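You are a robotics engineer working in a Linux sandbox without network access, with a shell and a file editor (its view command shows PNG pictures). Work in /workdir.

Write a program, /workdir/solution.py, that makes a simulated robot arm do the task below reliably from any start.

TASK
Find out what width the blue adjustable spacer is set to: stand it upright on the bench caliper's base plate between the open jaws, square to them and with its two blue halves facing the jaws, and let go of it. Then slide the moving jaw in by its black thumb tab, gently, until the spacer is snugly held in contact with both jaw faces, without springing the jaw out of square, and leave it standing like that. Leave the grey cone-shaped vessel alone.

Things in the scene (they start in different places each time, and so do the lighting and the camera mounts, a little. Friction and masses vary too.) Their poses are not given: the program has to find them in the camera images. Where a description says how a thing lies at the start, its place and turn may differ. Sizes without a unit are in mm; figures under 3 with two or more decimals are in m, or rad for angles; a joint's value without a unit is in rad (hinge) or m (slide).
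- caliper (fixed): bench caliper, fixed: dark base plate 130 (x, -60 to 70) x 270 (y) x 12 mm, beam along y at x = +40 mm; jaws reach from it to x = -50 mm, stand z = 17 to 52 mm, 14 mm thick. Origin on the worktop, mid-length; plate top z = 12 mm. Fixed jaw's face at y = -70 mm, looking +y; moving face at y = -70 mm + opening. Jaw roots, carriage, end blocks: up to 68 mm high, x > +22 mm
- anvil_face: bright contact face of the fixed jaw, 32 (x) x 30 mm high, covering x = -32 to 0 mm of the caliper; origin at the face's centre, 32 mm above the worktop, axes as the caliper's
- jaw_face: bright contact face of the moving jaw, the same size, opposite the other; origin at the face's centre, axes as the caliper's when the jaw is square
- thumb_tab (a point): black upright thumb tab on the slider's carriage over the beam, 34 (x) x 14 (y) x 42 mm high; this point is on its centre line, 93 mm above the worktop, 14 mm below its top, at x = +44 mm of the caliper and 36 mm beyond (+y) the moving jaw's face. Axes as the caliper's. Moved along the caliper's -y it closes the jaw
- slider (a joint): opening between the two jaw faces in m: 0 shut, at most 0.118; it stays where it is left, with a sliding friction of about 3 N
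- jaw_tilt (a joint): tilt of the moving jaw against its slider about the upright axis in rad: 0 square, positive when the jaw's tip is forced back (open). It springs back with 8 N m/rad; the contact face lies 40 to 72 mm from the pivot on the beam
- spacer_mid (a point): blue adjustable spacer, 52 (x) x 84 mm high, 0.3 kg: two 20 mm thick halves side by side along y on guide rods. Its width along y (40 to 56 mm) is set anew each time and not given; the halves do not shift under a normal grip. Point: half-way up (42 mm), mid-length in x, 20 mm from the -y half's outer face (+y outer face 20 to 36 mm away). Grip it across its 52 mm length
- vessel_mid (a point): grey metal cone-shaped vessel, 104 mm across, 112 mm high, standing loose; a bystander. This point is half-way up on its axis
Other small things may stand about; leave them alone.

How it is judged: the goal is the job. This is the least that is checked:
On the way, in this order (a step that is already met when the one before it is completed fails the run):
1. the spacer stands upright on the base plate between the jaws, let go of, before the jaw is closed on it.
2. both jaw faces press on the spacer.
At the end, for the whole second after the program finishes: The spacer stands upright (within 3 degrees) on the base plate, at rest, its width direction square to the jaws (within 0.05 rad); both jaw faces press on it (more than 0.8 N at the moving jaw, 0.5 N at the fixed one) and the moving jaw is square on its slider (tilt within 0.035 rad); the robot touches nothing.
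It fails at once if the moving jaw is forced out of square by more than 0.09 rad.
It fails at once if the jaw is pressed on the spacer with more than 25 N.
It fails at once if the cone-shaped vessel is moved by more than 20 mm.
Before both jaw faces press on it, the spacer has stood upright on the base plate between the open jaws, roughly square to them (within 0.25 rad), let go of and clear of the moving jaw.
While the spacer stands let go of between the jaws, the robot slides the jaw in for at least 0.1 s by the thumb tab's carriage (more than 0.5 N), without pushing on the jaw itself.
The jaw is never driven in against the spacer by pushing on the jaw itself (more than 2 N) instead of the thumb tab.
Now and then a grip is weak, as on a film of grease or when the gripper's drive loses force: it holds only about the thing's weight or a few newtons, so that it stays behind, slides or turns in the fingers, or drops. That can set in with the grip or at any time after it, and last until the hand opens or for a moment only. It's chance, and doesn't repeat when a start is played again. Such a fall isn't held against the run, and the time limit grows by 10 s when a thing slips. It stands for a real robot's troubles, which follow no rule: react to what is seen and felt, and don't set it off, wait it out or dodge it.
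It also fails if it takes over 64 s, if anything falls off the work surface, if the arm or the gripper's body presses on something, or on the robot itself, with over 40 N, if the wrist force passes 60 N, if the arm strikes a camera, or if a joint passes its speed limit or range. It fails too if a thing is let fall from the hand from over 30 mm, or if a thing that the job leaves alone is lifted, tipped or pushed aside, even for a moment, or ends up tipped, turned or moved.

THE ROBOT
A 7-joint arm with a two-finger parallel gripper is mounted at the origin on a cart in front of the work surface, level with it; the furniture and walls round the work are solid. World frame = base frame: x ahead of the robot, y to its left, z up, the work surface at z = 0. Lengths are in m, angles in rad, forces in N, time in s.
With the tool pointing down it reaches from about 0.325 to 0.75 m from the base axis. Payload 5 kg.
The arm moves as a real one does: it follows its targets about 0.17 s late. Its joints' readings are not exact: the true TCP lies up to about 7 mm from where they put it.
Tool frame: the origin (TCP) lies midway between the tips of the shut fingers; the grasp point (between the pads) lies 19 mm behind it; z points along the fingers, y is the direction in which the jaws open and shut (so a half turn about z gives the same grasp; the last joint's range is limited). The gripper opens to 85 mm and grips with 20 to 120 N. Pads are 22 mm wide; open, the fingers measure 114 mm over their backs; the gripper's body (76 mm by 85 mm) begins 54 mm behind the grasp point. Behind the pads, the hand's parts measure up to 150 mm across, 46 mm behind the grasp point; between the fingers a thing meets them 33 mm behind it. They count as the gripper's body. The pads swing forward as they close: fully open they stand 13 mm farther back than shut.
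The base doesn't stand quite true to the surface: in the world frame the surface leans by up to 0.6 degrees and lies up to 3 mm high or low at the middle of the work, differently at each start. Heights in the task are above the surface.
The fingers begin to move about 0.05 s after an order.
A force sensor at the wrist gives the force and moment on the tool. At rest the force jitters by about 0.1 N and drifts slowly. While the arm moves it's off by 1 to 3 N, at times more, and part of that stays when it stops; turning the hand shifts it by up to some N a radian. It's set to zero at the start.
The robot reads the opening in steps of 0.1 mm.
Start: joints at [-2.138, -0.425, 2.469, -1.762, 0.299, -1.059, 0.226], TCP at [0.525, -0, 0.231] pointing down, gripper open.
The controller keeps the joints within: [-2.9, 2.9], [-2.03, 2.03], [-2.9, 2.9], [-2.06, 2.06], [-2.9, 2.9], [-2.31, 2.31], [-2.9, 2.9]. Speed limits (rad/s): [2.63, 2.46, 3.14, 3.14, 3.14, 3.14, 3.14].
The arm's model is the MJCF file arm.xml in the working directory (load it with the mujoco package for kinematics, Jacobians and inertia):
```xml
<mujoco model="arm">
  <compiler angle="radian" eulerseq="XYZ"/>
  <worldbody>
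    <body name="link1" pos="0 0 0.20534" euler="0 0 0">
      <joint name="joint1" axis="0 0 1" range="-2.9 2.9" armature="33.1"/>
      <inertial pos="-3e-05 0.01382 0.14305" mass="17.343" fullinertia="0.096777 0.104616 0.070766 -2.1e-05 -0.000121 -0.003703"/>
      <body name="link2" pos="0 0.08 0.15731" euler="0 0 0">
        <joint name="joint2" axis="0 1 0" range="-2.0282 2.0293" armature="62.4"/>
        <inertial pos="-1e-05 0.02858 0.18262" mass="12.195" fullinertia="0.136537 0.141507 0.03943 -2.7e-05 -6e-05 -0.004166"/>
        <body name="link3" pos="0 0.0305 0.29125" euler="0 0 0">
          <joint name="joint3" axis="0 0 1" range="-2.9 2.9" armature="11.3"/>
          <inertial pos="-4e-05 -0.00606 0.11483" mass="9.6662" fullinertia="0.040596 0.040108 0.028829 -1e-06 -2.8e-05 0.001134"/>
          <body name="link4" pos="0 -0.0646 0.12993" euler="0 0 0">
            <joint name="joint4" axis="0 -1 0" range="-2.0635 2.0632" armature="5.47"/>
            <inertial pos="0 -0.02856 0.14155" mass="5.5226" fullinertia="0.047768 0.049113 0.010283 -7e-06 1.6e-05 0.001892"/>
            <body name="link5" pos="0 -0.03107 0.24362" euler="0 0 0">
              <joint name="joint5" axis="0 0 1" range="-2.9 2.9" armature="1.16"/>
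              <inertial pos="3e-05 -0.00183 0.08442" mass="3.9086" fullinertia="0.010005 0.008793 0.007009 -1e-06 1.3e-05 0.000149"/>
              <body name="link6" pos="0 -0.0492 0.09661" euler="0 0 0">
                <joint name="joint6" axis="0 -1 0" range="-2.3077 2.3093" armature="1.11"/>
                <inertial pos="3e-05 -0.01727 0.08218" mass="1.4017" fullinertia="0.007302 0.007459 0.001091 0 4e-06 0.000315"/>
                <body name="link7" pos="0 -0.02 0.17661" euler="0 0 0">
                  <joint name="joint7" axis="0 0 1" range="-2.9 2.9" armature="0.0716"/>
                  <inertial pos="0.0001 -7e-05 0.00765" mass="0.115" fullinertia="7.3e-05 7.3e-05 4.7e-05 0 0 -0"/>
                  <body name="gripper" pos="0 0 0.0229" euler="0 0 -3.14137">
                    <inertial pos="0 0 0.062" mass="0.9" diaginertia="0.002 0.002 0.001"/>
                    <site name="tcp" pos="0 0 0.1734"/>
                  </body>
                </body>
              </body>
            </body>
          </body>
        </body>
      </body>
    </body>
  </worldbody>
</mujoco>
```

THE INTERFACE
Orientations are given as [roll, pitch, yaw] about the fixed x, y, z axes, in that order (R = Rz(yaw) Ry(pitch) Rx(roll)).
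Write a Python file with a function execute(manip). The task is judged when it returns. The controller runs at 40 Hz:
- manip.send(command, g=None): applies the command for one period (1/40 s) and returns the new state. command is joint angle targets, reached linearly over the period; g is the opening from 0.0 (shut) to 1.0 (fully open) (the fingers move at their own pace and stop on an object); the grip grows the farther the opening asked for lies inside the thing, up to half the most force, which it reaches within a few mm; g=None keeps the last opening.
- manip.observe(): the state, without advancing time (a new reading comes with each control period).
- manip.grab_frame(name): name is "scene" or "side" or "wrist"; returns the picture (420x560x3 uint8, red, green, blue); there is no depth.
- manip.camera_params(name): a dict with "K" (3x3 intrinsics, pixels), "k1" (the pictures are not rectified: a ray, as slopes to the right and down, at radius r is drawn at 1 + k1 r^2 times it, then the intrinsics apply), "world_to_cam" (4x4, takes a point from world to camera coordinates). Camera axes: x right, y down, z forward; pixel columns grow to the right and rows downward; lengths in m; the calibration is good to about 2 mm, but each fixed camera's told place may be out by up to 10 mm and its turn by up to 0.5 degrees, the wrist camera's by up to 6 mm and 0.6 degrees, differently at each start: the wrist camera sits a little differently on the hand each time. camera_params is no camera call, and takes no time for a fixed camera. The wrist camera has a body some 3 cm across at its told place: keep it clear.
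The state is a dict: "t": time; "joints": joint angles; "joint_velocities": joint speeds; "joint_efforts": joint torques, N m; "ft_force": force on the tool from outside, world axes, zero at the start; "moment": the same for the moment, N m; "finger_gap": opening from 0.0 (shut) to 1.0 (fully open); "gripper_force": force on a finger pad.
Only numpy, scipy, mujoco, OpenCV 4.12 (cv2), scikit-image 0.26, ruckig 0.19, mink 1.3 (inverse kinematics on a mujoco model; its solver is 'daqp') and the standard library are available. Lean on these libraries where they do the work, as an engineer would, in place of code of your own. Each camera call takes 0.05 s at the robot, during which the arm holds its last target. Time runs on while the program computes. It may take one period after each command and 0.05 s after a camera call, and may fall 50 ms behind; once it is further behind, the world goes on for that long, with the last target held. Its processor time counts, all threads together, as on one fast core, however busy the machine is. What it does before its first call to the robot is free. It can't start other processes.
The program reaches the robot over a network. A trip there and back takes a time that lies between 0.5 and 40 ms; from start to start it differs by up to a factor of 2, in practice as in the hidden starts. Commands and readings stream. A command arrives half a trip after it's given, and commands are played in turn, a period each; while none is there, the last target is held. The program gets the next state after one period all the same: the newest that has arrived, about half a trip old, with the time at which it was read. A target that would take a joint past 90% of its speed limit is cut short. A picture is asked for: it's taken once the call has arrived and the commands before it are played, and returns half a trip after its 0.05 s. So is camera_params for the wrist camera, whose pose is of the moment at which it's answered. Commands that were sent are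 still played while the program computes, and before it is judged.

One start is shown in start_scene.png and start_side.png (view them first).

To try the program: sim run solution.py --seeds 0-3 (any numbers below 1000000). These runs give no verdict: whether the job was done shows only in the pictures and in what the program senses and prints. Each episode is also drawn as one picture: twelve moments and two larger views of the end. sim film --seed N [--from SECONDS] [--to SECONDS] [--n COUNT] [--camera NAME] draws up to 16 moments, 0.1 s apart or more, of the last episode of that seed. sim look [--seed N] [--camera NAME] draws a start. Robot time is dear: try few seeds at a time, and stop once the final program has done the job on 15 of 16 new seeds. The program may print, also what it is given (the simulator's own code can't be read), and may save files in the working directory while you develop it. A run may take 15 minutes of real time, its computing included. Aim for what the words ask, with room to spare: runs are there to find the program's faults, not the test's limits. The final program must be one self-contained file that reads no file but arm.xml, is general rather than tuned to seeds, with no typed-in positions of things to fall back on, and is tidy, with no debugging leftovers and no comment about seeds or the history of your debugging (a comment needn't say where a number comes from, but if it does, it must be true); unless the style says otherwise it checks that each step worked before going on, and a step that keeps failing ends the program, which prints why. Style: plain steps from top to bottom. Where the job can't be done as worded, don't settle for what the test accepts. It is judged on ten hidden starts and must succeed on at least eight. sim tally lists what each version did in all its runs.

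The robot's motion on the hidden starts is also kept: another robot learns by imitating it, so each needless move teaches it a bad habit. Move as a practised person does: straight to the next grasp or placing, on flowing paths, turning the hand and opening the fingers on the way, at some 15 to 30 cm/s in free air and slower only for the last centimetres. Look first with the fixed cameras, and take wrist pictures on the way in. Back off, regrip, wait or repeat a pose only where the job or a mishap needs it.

View /workdir/start_scene.png

View /workdir/start_side.png

```bash
cd /workdir; ls -la; sim --help; sim run --help; sim look --help; sim film --help; nproc; python -V
```

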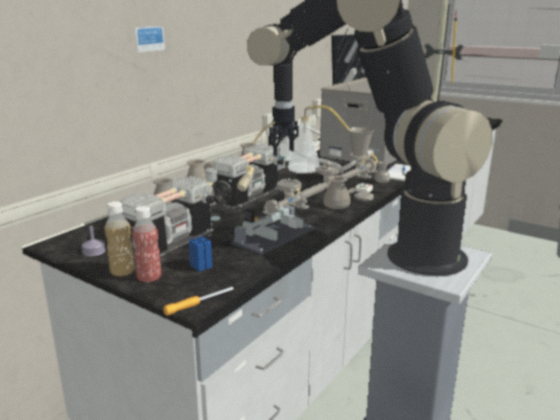

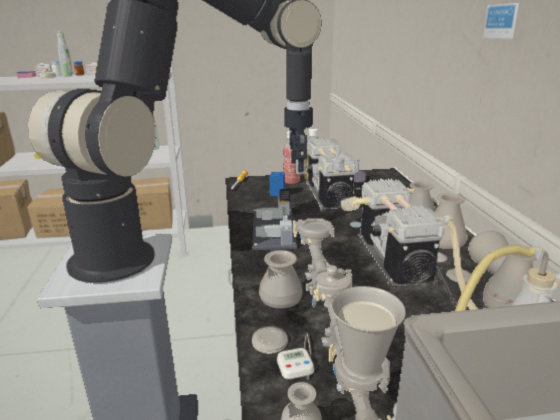

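```text
total 672
drwxr-xr-x  3 agent agent   4096 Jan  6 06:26 .
drwxr-xr-x 23 root  root    4096 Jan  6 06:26 ..
-rw-r--r--  1 agent agent   2433 Jan  1  1970 arm.xml
drwxr-xr-x  2 agent agent   4096 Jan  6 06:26 pics
-rw-r--r--  1 agent agent 343614 Jan  1  1970 start_scene.png
-rw-r--r--  1 agent agent 327357 Jan  1  1970 start_side.png
usage: sim [-h] {run,look,film,tally} ...

positional arguments:
  {run,look,film,tally}

options:
  -h, --help            show this help message and exit
usage: sim run [-h] [--seeds SEEDS] [--film] program

positional arguments:
  program

options:
  -h, --help     show this help message and exit
  --seeds SEEDS
  --film
usage: sim look [-h] [--seed SEED] [--camera CAMERA]

options:
  -h, --help       show this help message and exit
  --seed SEED
  --camera CAMERA
usage: sim film [-h] [--seed SEED] [--from START] [--to STOP] [--n N]
                [--camera CAMERA]

options:
  -h, --help       show this help message and exit
  --seed SEED
  --from START
  --to STOP
  --n N
  --camera CAMERA
4
Python 3.13.15
```

```bash
cd /workdir; for s in 0 1 2 3 4 5; do for c in scene side wrist; do sim look --seed $s --camera $c; done; done; ls pics; sim tally
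```

```text
picture: /workdir/pics/look_1.png
picture: /workdir/pics/look_2.png
picture: /workdir/pics/look_3.png
picture: /workdir/pics/look_4.png
picture: /workdir/pics/look_5.png
picture: /workdir/pics/look_6.png
picture: /workdir/pics/look_7.png
picture: /workdir/pics/look_8.png
picture: /workdir/pics/look_9.png
picture: /workdir/pics/look_10.png
picture: /workdir/pics/look_11.png
picture: /workdir/pics/look_12.png
picture: /workdir/pics/look_13.png
picture: /workdir/pics/look_14.png
picture: /workdir/pics/look_15.png
picture: /workdir/pics/look_16.png
picture: /workdir/pics/look_17.png
picture: /workdir/pics/look_18.png
look_1.png
look_10.png
look_11.png
look_12.png
look_13.png
look_14.png
look_15.png
look_16.png
look_17.png
look_18.png
look_2.png
look_3.png
look_4.png
look_5.png
look_6.png
look_7.png
look_8.png
look_9.png
no runs yet
```

```bash
cd /workdir; python -c "
import cv2,numpy as np
im=[cv2.imread(f'pics/look_{i}.png') for i in range(1,19)]
print(im[0].shape)
cv2.imwrite('a.png',np.vstack([np.hstack(im[i*3:i*3+3]) for i in range(3)]))
cv2.imwrite('b.png',np.vstack([np.hstack(im[i*3:i*3+3]) for i in range(3,6)]))
"
```

View /workdir/a.png

View /workdir/b.png

```text
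(420, 560, 3)
```

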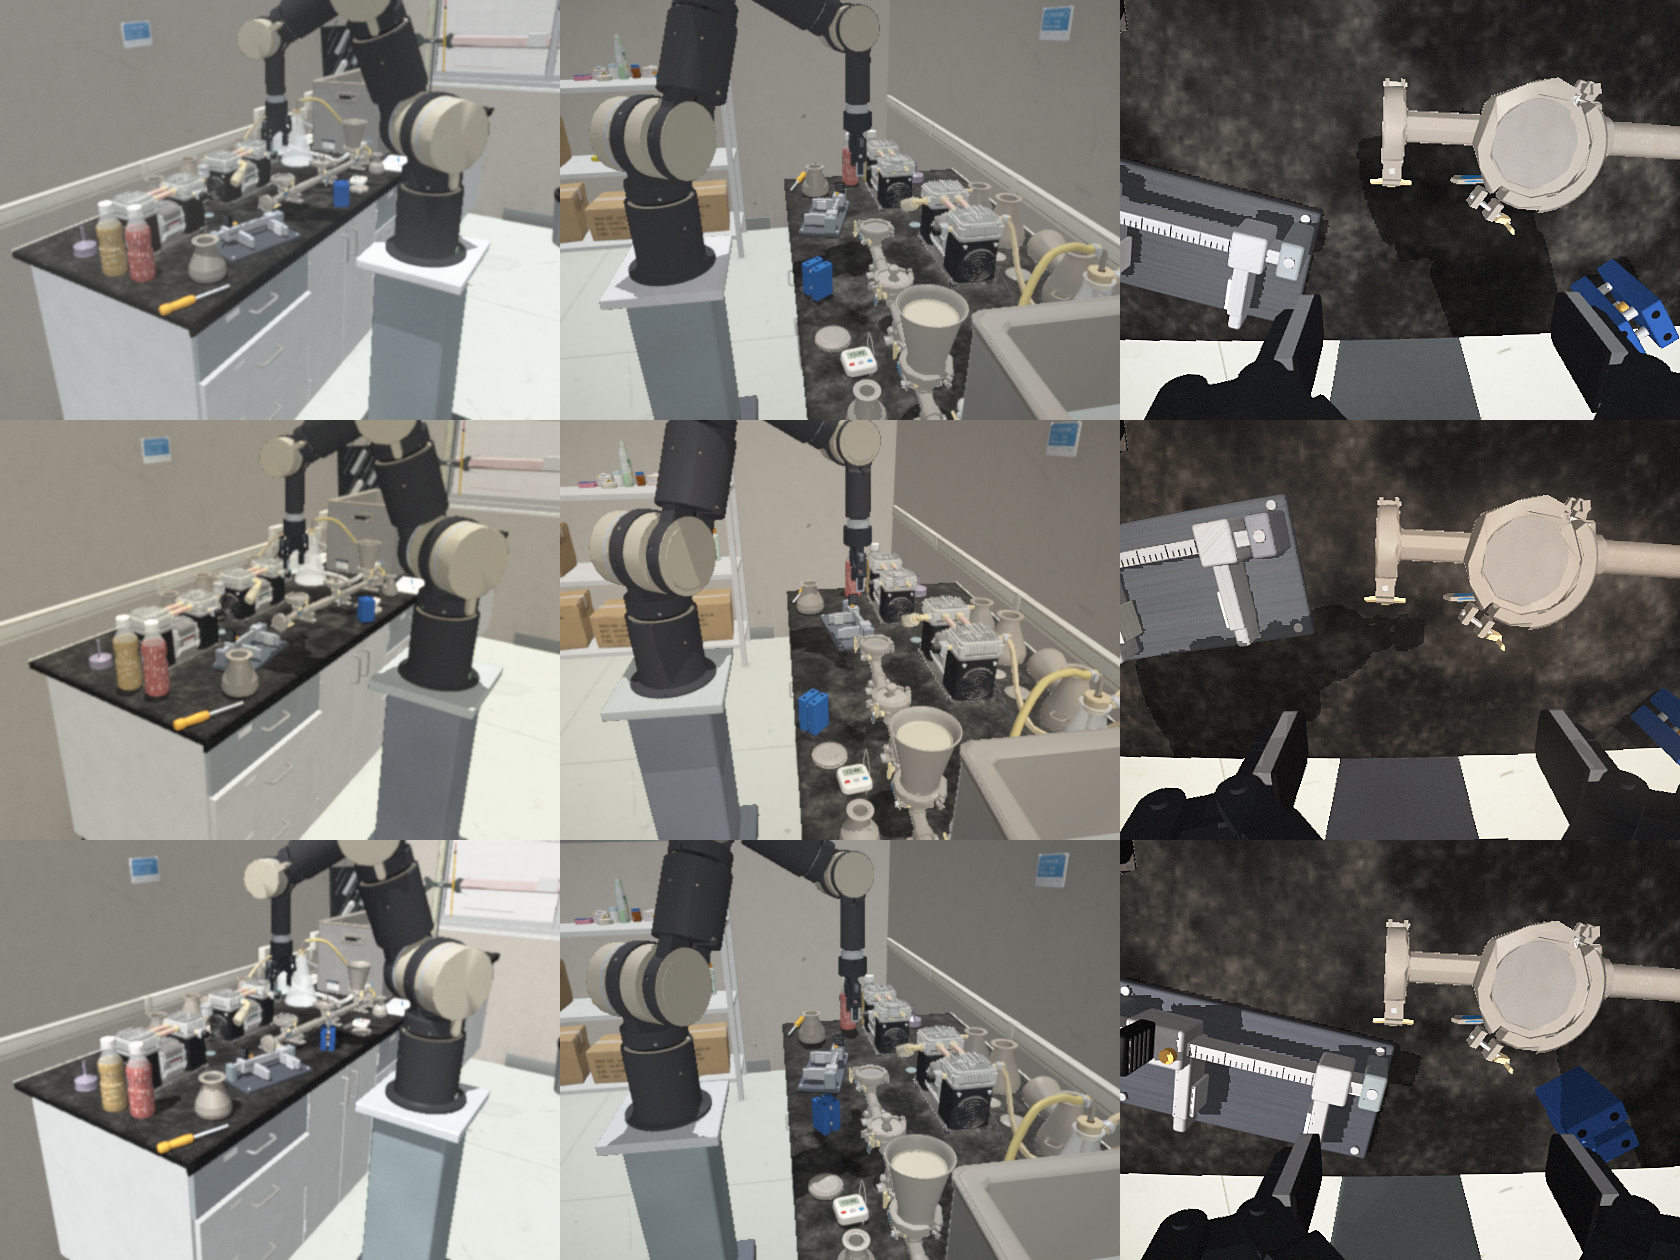

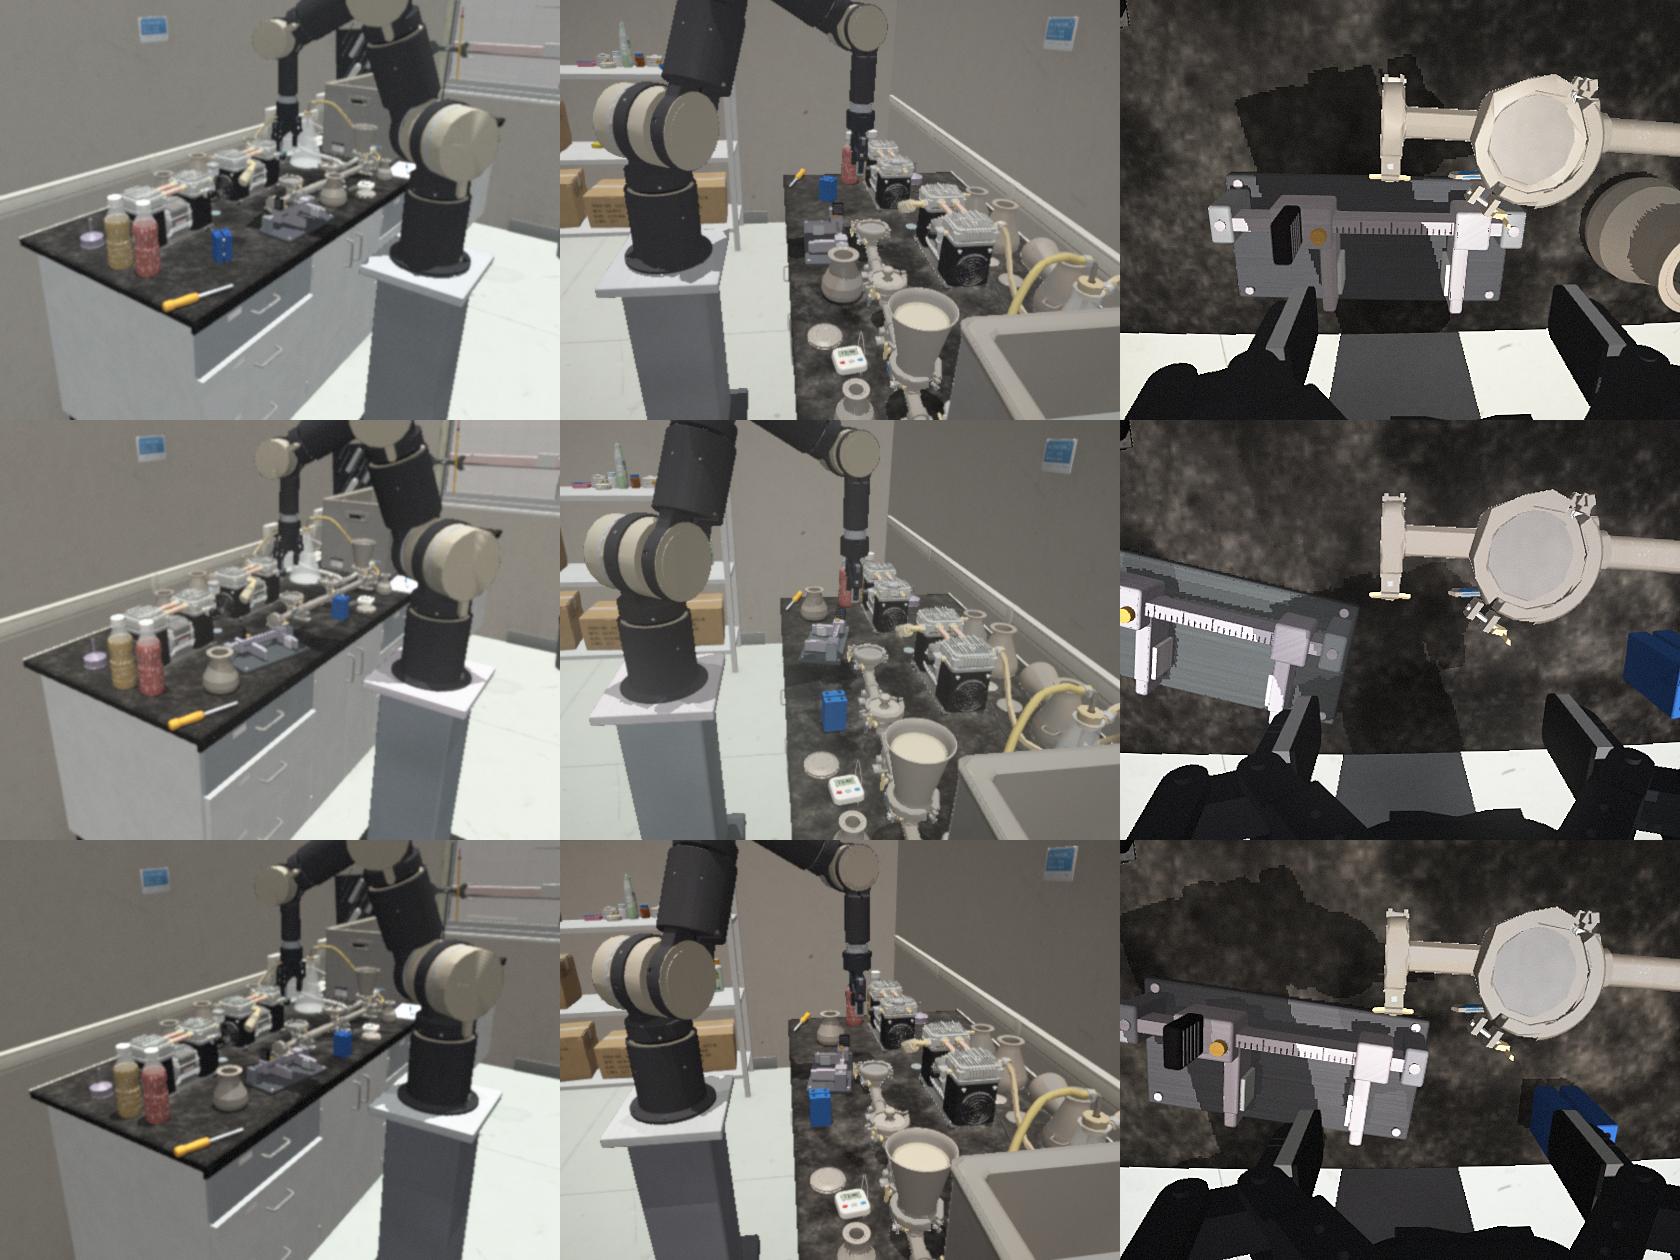

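```bash
cd /workdir; mkdir -p dev data; cat > dev/probe0.py <<'E'
import numpy as np, pickle, mujoco
np.set_printoptions(precision=4,suppress=True)
def execute(manip):
    s=manip.observe(); print(s)
    m=mujoco.MjModel.from_xml_path('arm.xml'); d=mujoco.MjData(m)
    d.qpos[:]=s['joints']; mujoco.mj_kinematics(m,d)
    T=np.eye(4);T[:3,:3]=d.site_xmat[0].reshape(3,3);T[:3,3]=d.site_xpos[0]
    print(T)
    for c in ('scene','side','wrist'):
        p=manip.camera_params(c); print(c,p); C=np.linalg.inv(p['world_to_cam']);print(C)
    print(np.linalg.inv(T)@C)
E
sim run dev/probe0.py --seeds 0
for s in $(seq 6 25); do for c in side wrist; do sim look --seed $s --camera $c >/dev/null; done; done; ls pics | wc -l
python -c "
import cv2,numpy as np
im=[cv2.imread(f'pics/look_{i}.png') for i in range(19,59)]
s=[cv2.resize(i[140:380,190:370],None,fx=1.8,fy=1.8) for i in im[0::2]]
cv2.imwrite('a.png',np.vstack([np.hstack(s[i*5:i*5+5]) for i in range(4)]))
s=[cv2.resize(i,None,fx=.75,fy=.75) for i in im[1::2]]
cv2.imwrite('b.png',np.vstack([np.hstack(s[i*4:i*4+4]) for i in range(5)]))
"
```

View /workdir/a.png

View /workdir/b.png

```text
seed 0: ran (1.3 s)
  peaks (forces smoothed over 0.04 s; joint_speed as a share of its limit): {'wrist_N': 0.03, 'joint_speed': 0.0}
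  printed:
    {'t': 0.0, 'joints': array([-2.1384, -0.4253,  2.4696, -1.7627,  0.2989, -1.0587,  0.2258]), 'joint_velocities': array([-0.0025, -0.0013, -0.0021,  0.0002,  0.0015,  0.004 ,  0.0005]), 'joint_efforts': array([ -0.5669,  55.4855, -14.5837,  23.2049,  -1.4926,  -0.0371,
             0.057 ]), 'ft_force': array([0., 0., 0.]), 'moment': array([-0.0021, -0.0014, -0.0031]), 'gripper_force': 0.0, 'finger_gap': 0.9998360655737705}
    [[ 1.     -0.     -0.0007  0.5247]
     [-0.     -1.     -0.0005 -0.0001]
     [-0.0007  0.0005 -1.      0.231 ]
     [ 0.      0.      0.      1.    ]]
    scene {'K': array([[518.7264,   0.    , 275.4578],
           [  0.    , 518.7264, 206.2233],
           [  0.    ,   0.    ,   1.    ]]), 'k1': 0.011980681557075438, 'world_to_cam': array([[-0.8333, -0.5521, -0.027 ,  0.4327],
           [-0.1862,  0.3264, -0.9267,  0.122 ],
           [ 0.5205, -0.7672, -0.3748,  1.5501],
           [ 0.    ,  0.    ,  0.    ,  1.    ]])}
    [[-0.8333 -0.1862  0.5205 -0.4235]
     [-0.5521  0.3264 -0.7672  1.3884]
     [-0.027  -0.9267 -0.3748  0.7057]
     [ 0.      0.      0.      1.    ]]
    side {'K': array([[441.6888,   0.    , 274.674 ],
           [  0.    , 441.6888, 208.2608],
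           [  0.    ,   0.    ,   1.    ]]), 'k1': -0.02109762207421754, 'world_to_cam': array([[ 0.9903, -0.137 , -0.0254, -0.451 ],
           [-0.0763, -0.3809, -0.9215,  0.1566],
           [ 0.1165,  0.9144, -0.3876,  1.2362],
           [ 0.    ,  0.    ,  0.    ,  1.    ]])}
    [[ 0.9903 -0.0763  0.1165  0.3145]
     [-0.137  -0.3809  0.9144 -1.1325]
     [-0.0254 -0.9215 -0.3876  0.612 ]
     [ 0.      0.      0.      1.    ]]
    wrist {'K': array([[404.5916,   0.    , 275.8271],
           [  0.    , 404.5916, 206.5858],
           [  0.    ,   0.    ,   1.    ]]), 'k1': -0.08585482605877634, 'world_to_cam': array([[ 0.0001, -1.    , -0.0002,  0.0136],
           [-0.9489, -0.0001,  0.3155,  0.4571],
           [-0.3155,  0.0002, -0.9489,  0.5455],
           [ 0.    ,  0.    ,  0.    ,  1.    ]])}
    [[ 0.0001 -0.9489 -0.3155  0.6059]
     [-1.     -0.0001  0.0002  0.0135]
     [-0.0002  0.3155 -0.9489  0.3734]
     [ 0.      0.      0.      1.    ]]
    [[ 0.0001 -0.9491 -0.3148  0.0811]
     [ 1.      0.0003 -0.0006 -0.0136]
     [ 0.0006 -0.3148  0.9491 -0.1424]
     [ 0.      0.      0.      1.    ]]
1 run
58
```

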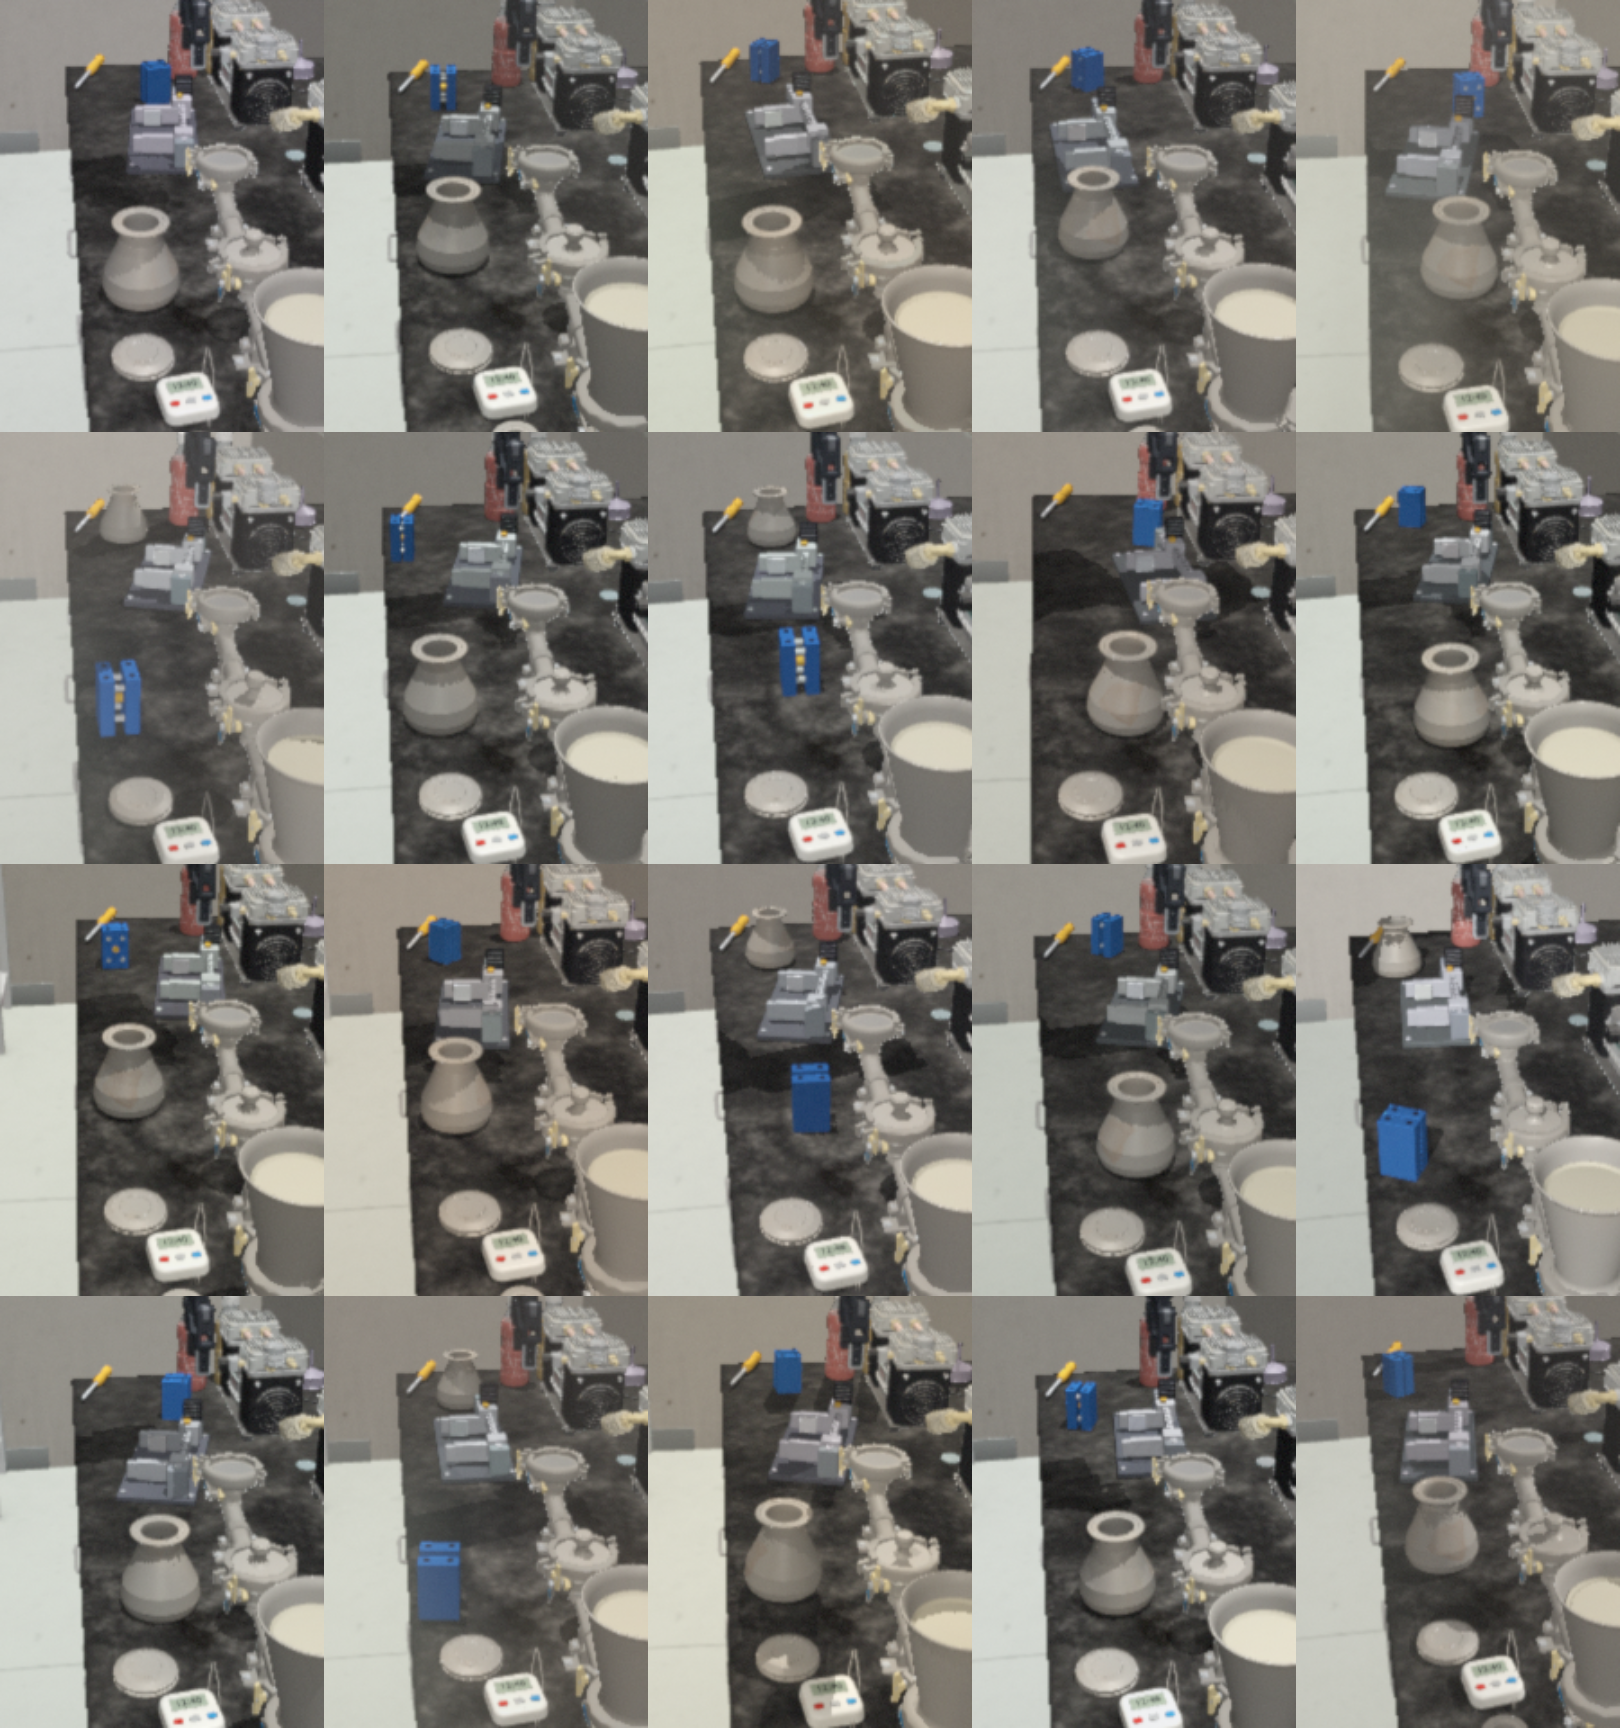

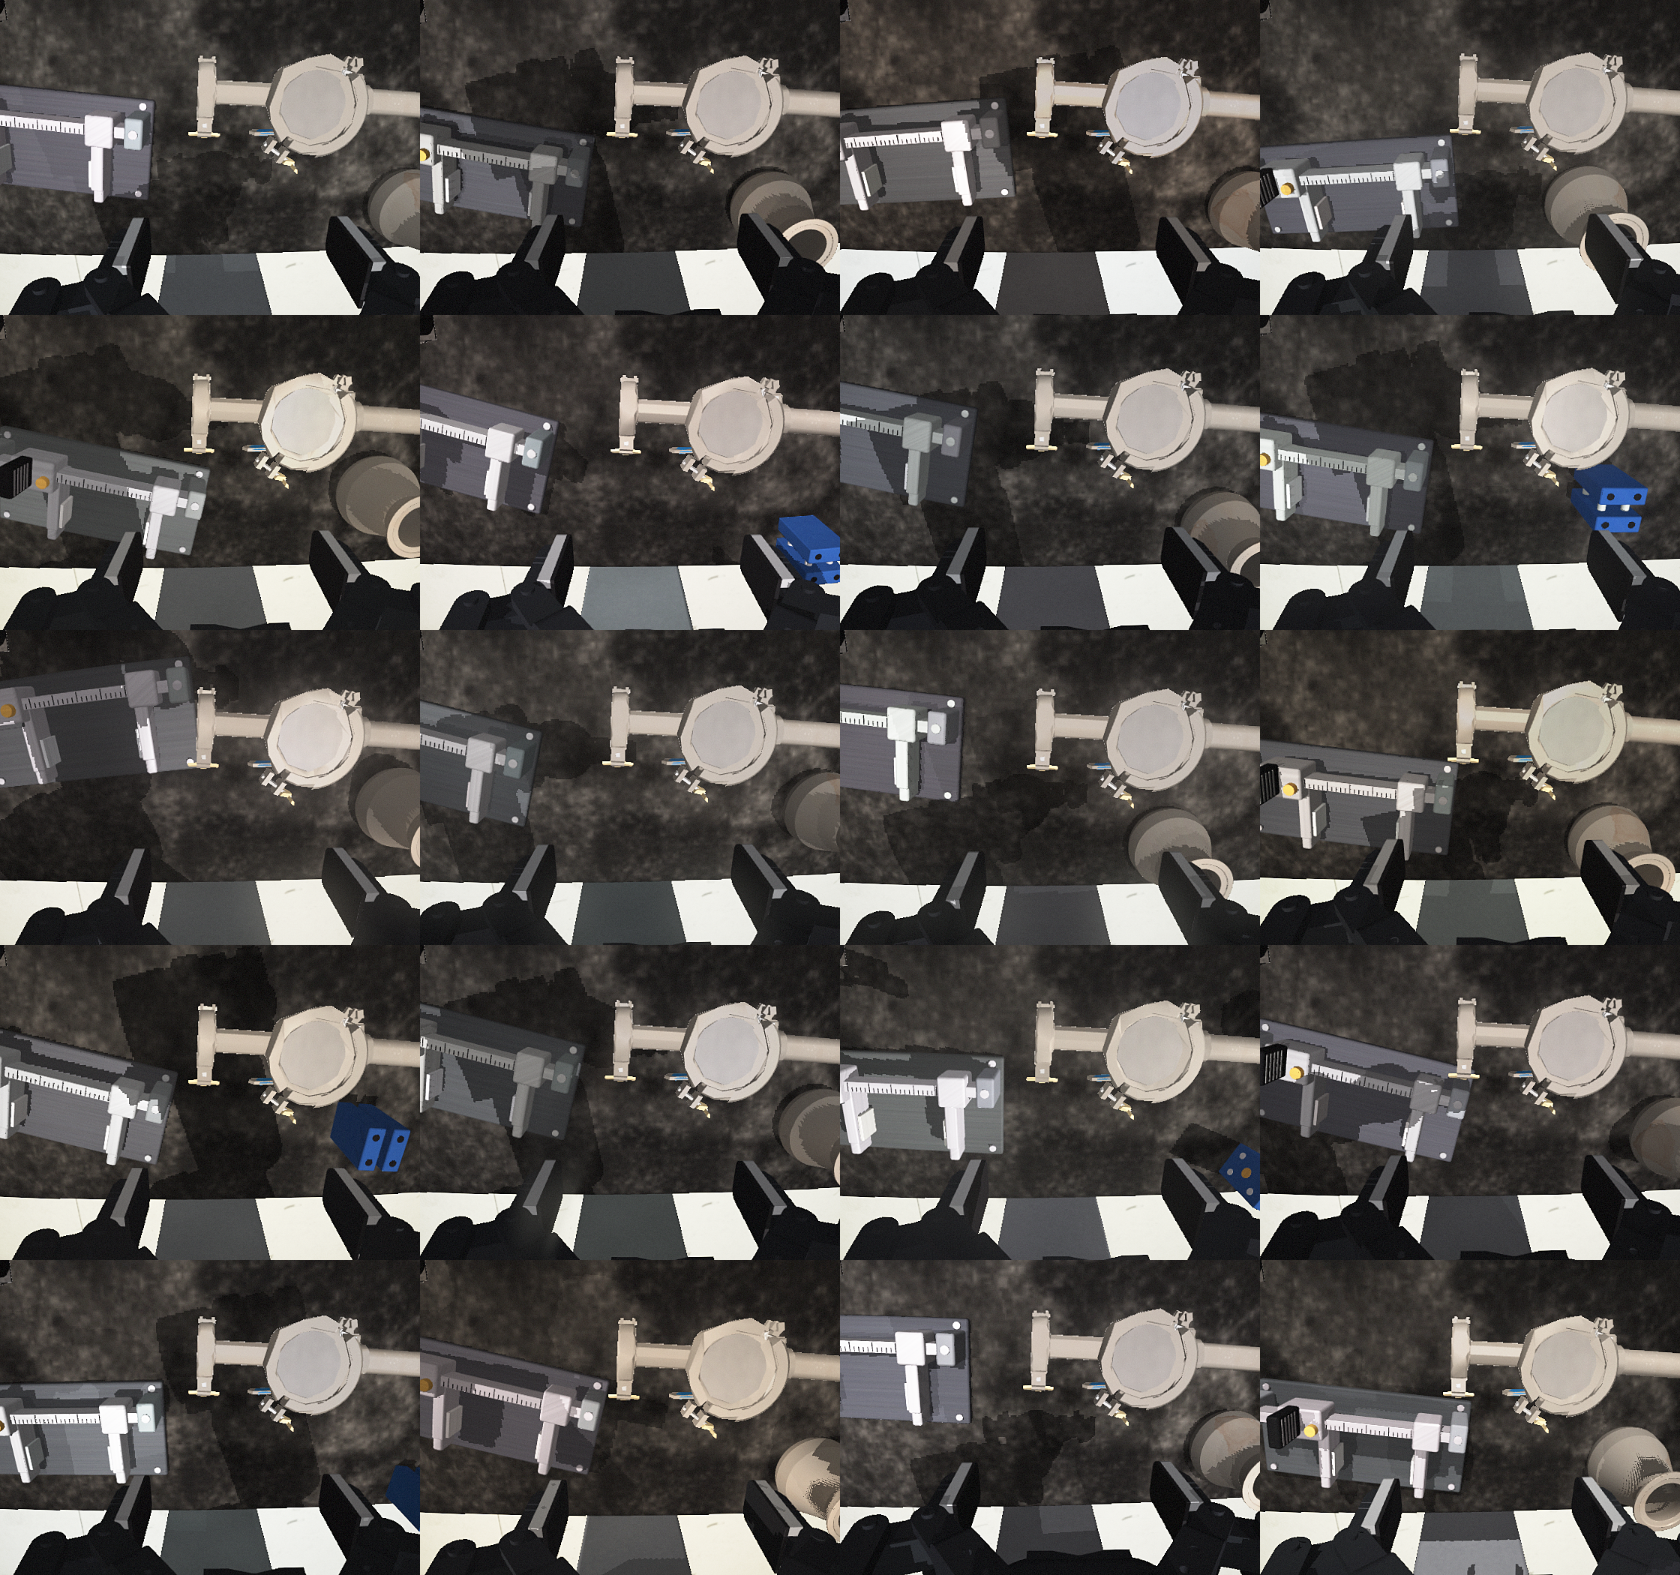

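```bash
cd /workdir; cat > dev/probe1.py <<'E'
import numpy as np, pickle, mujoco, mink, time, cv2
from ruckig import Ruckig, InputParameter, OutputParameter, Result
from scipy.spatial.transform import Rotation as Rot
np.set_printoptions(precision=4,suppress=True)
DT=1/40
model=mujoco.MjModel.from_xml_path('arm.xml')
def tf(p):
    T=np.eye(4);T[:3,:3]=Rot.from_euler('xyz',[np.pi,0,p[3]]).as_matrix();T[:3,3]=p[:3];return T
def execute(manip):
    s=manip.observe()
    cfg=mink.Configuration(model,s['joints']); d=mujoco.MjData(model)
    def fk(q):
        d.qpos[:]=q; mujoco.mj_kinematics(model,d)
        T=np.eye(4);T[:3,:3]=d.site_xmat[0].reshape(3,3);T[:3,3]=d.site_xpos[0];return T
    task=mink.FrameTask('tcp','site',1,1); post=mink.PostureTask(model,[1e-2]*6+[1e-4],gain=0.02); post.set_target(s['joints'])
    otg=Ruckig(4,DT); i=InputParameter(4); o=OutputParameter(4)
    i.current_position=[*fk(s['joints'])[:3,3],0]; i.max_velocity=[.25,.25,.25,1.5]; i.max_acceleration=[.8,.8,.8,5]; i.max_jerk=[5,5,5,30]
    log=[];shots=[]
    def step(g=None):
        r=otg.update(i,o);o.pass_to_input(i)
        task.set_target(mink.SE3.from_matrix(tf(o.new_position)))
        for _ in range(2): cfg.integrate_inplace(mink.solve_ik(cfg,[task,post],DT,'daqp',1e-8),DT)
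        s=manip.send(cfg.q,g); log.append(dict(s,cmd=np.array(o.new_position),q=cfg.q,T=fk(s['joints'])));return r
    def go(p,g=None,n=16):
        i.target_position=list(p)
        while step(g)==Result.Working: pass
        for _ in range(n): step(g)
    def shot(c):
        t0=manip.observe()['t'];im=manip.grab_frame(c);t1=manip.observe()['t'];p=manip.camera_params(c);s=manip.observe()
        shots.append(dict(name=c,im=im,p=p,T=fk(s['joints']),s=s))
        if c=='wrist': print(t0,t1,s['t'],(np.linalg.inv(fk(s['joints']))@np.linalg.inv(p['world_to_cam']))[:3,3],s['joints'],s['ft_force'])
    for c in ('scene','side','wrist'): shot(c)
    im=shots[1]['im'].astype(int); m=((im[...,2]-im[...,0]>45)&(im[...,2]>1.3*im[...,1])).astype(np.uint8); m[:140]=0;m[330:]=0
    n,l,st,ce=cv2.connectedComponentsWithStats(cv2.dilate(m,np.ones((5,5))));c=ce[1+st[1:,4].argmax()]
    p=shots[1]['p'];C=np.linalg.inv(p['world_to_cam']);r=C[:3,:3]@np.linalg.inv(p['K'])@[*c,1];sp=C[:3,3]+r*(0.042-C[2,3])/r[2];print(sp)
    h=-np.pi/2
    for p in [(0.43,0.04,0.16,0),(0.45,0.04,0.16,h/2),(0.45,0.0,0.16,h),(0.45,0.08,0.16,h),(0.45,0.08,0.16,-h),(0.45,0.0,0.16,-h)]:
        go(p);shot('wrist')
    go((0.45,0.1,0.2,0));shot('wrist')
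    go((sp[0],sp[1],0.2,0));shot('wrist')
    go((sp[0],sp[1],0.14,0));shot('wrist')
    go((sp[0],sp[1],0.14,h/2),0.6);shot('wrist')
    go((sp[0],sp[1],0.14,h),0.0);shot('wrist');shot('scene');shot('side')
    pickle.dump((shots,log),open('data/p1.pkl','wb'))
E
sim run dev/probe1.py --seeds 3; python -c "
import cv2,numpy as np,pickle
s,l=pickle.load(open('data/p1.pkl','rb'))
im=[x['im'][...,::-1] for x in s if x['name']=='wrist']
cv2.imwrite('a.png',np.vstack([np.hstack(im[i*3:i*3+3]) for i in range(4)]))
"
```

View /workdir/a.png

```text
seed 3: ran (19.59 s, 0.17 s of it while the program computed)
  peaks (forces smoothed over 0.04 s; joint_speed as a share of its limit): {'wrist_N': 1.68, 'joint_speed': 0.89}
  printed:
    0.1083 0.1583 0.1583 [ 0.0811 -0.0136 -0.1424] [-2.1384 -0.4249  2.4695 -1.7627  0.299  -1.0587  0.2258] [-0.0529  0.0941 -0.0116]
    [0.4932 0.3456 0.042 ]
    1.4917 1.55 1.55 [ 0.0811 -0.0136 -0.1424] [-1.7822 -0.7968  1.9011 -2.0602  0.9681 -1.0118 -0.3962] [ 0.1956 -0.6873  0.0606]
    2.95 3.0 3.0083 [ 0.0811 -0.0136 -0.1424] [-1.8156 -0.5814  2.1622 -2.0603  0.6507 -0.8442  0.748 ] [ 0.1336 -0.6143 -0.5822]
    4.4083 4.4583 4.4583 [ 0.0811 -0.0136 -0.1424] [-1.8971 -0.5967  2.1372 -2.0603  0.6801 -0.8539  1.4109] [-0.476  -0.6703 -0.266 ]
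    5.6833 5.7417 5.7417 [ 0.0811 -0.0136 -0.1424] [-1.7575 -0.5202  2.2476 -2.0603  0.5564 -0.8177  1.7287] [ 0.2227 -0.5519 -0.3829]
    8.7167 8.7667 8.775 [ 0.0811 -0.0136 -0.1424] [-1.7575 -0.5167  2.2482 -2.0603  0.5561 -0.8175 -1.4125] [-0.7683  0.0167 -0.7448]
    10.0 10.05 10.05 [ 0.0811 -0.0136 -0.1424] [-1.8952 -0.5955  2.1373 -2.0603  0.6801 -0.854  -1.7305] [-0.6403 -0.0025 -0.5372]
    11.975 12.0333 12.0333 [ 0.0811 -0.0136 -0.1424] [-1.7022 -0.2962  2.3484 -2.0603  0.2694 -0.8974  0.4978] [-0.0831 -0.2254 -0.7935]
    13.9083 13.9583 13.9667 [ 0.0811 -0.0136 -0.1424] [-1.7915 -0.6282  2.6869 -1.4786  0.2962 -1.0998  0.8369] [-0.158  -0.0781 -0.36  ]
    15.1167 15.1667 15.1667 [ 0.0811 -0.0136 -0.1424] [-1.8151 -0.7056  2.7289 -1.5387  0.3244 -0.9624  0.8153] [-0.1168 -0.2006 -0.2459]
    16.5667 16.625 16.625 [ 0.0811 -0.0136 -0.1424] [-1.8165 -0.7083  2.7314 -1.5389  0.3217 -0.9621  1.6027] [-0.0915 -0.4512 -0.2778]
    18.025 18.075 18.0833 [ 0.0811 -0.0136 -0.1424] [-1.8166 -0.7078  2.7316 -1.5389  0.3214 -0.9621  2.3883] [ 0.1695 -0.5219 -0.3116]
seed 3 drawn, picture: /workdir/pics/film_2_3.png
1 run
```

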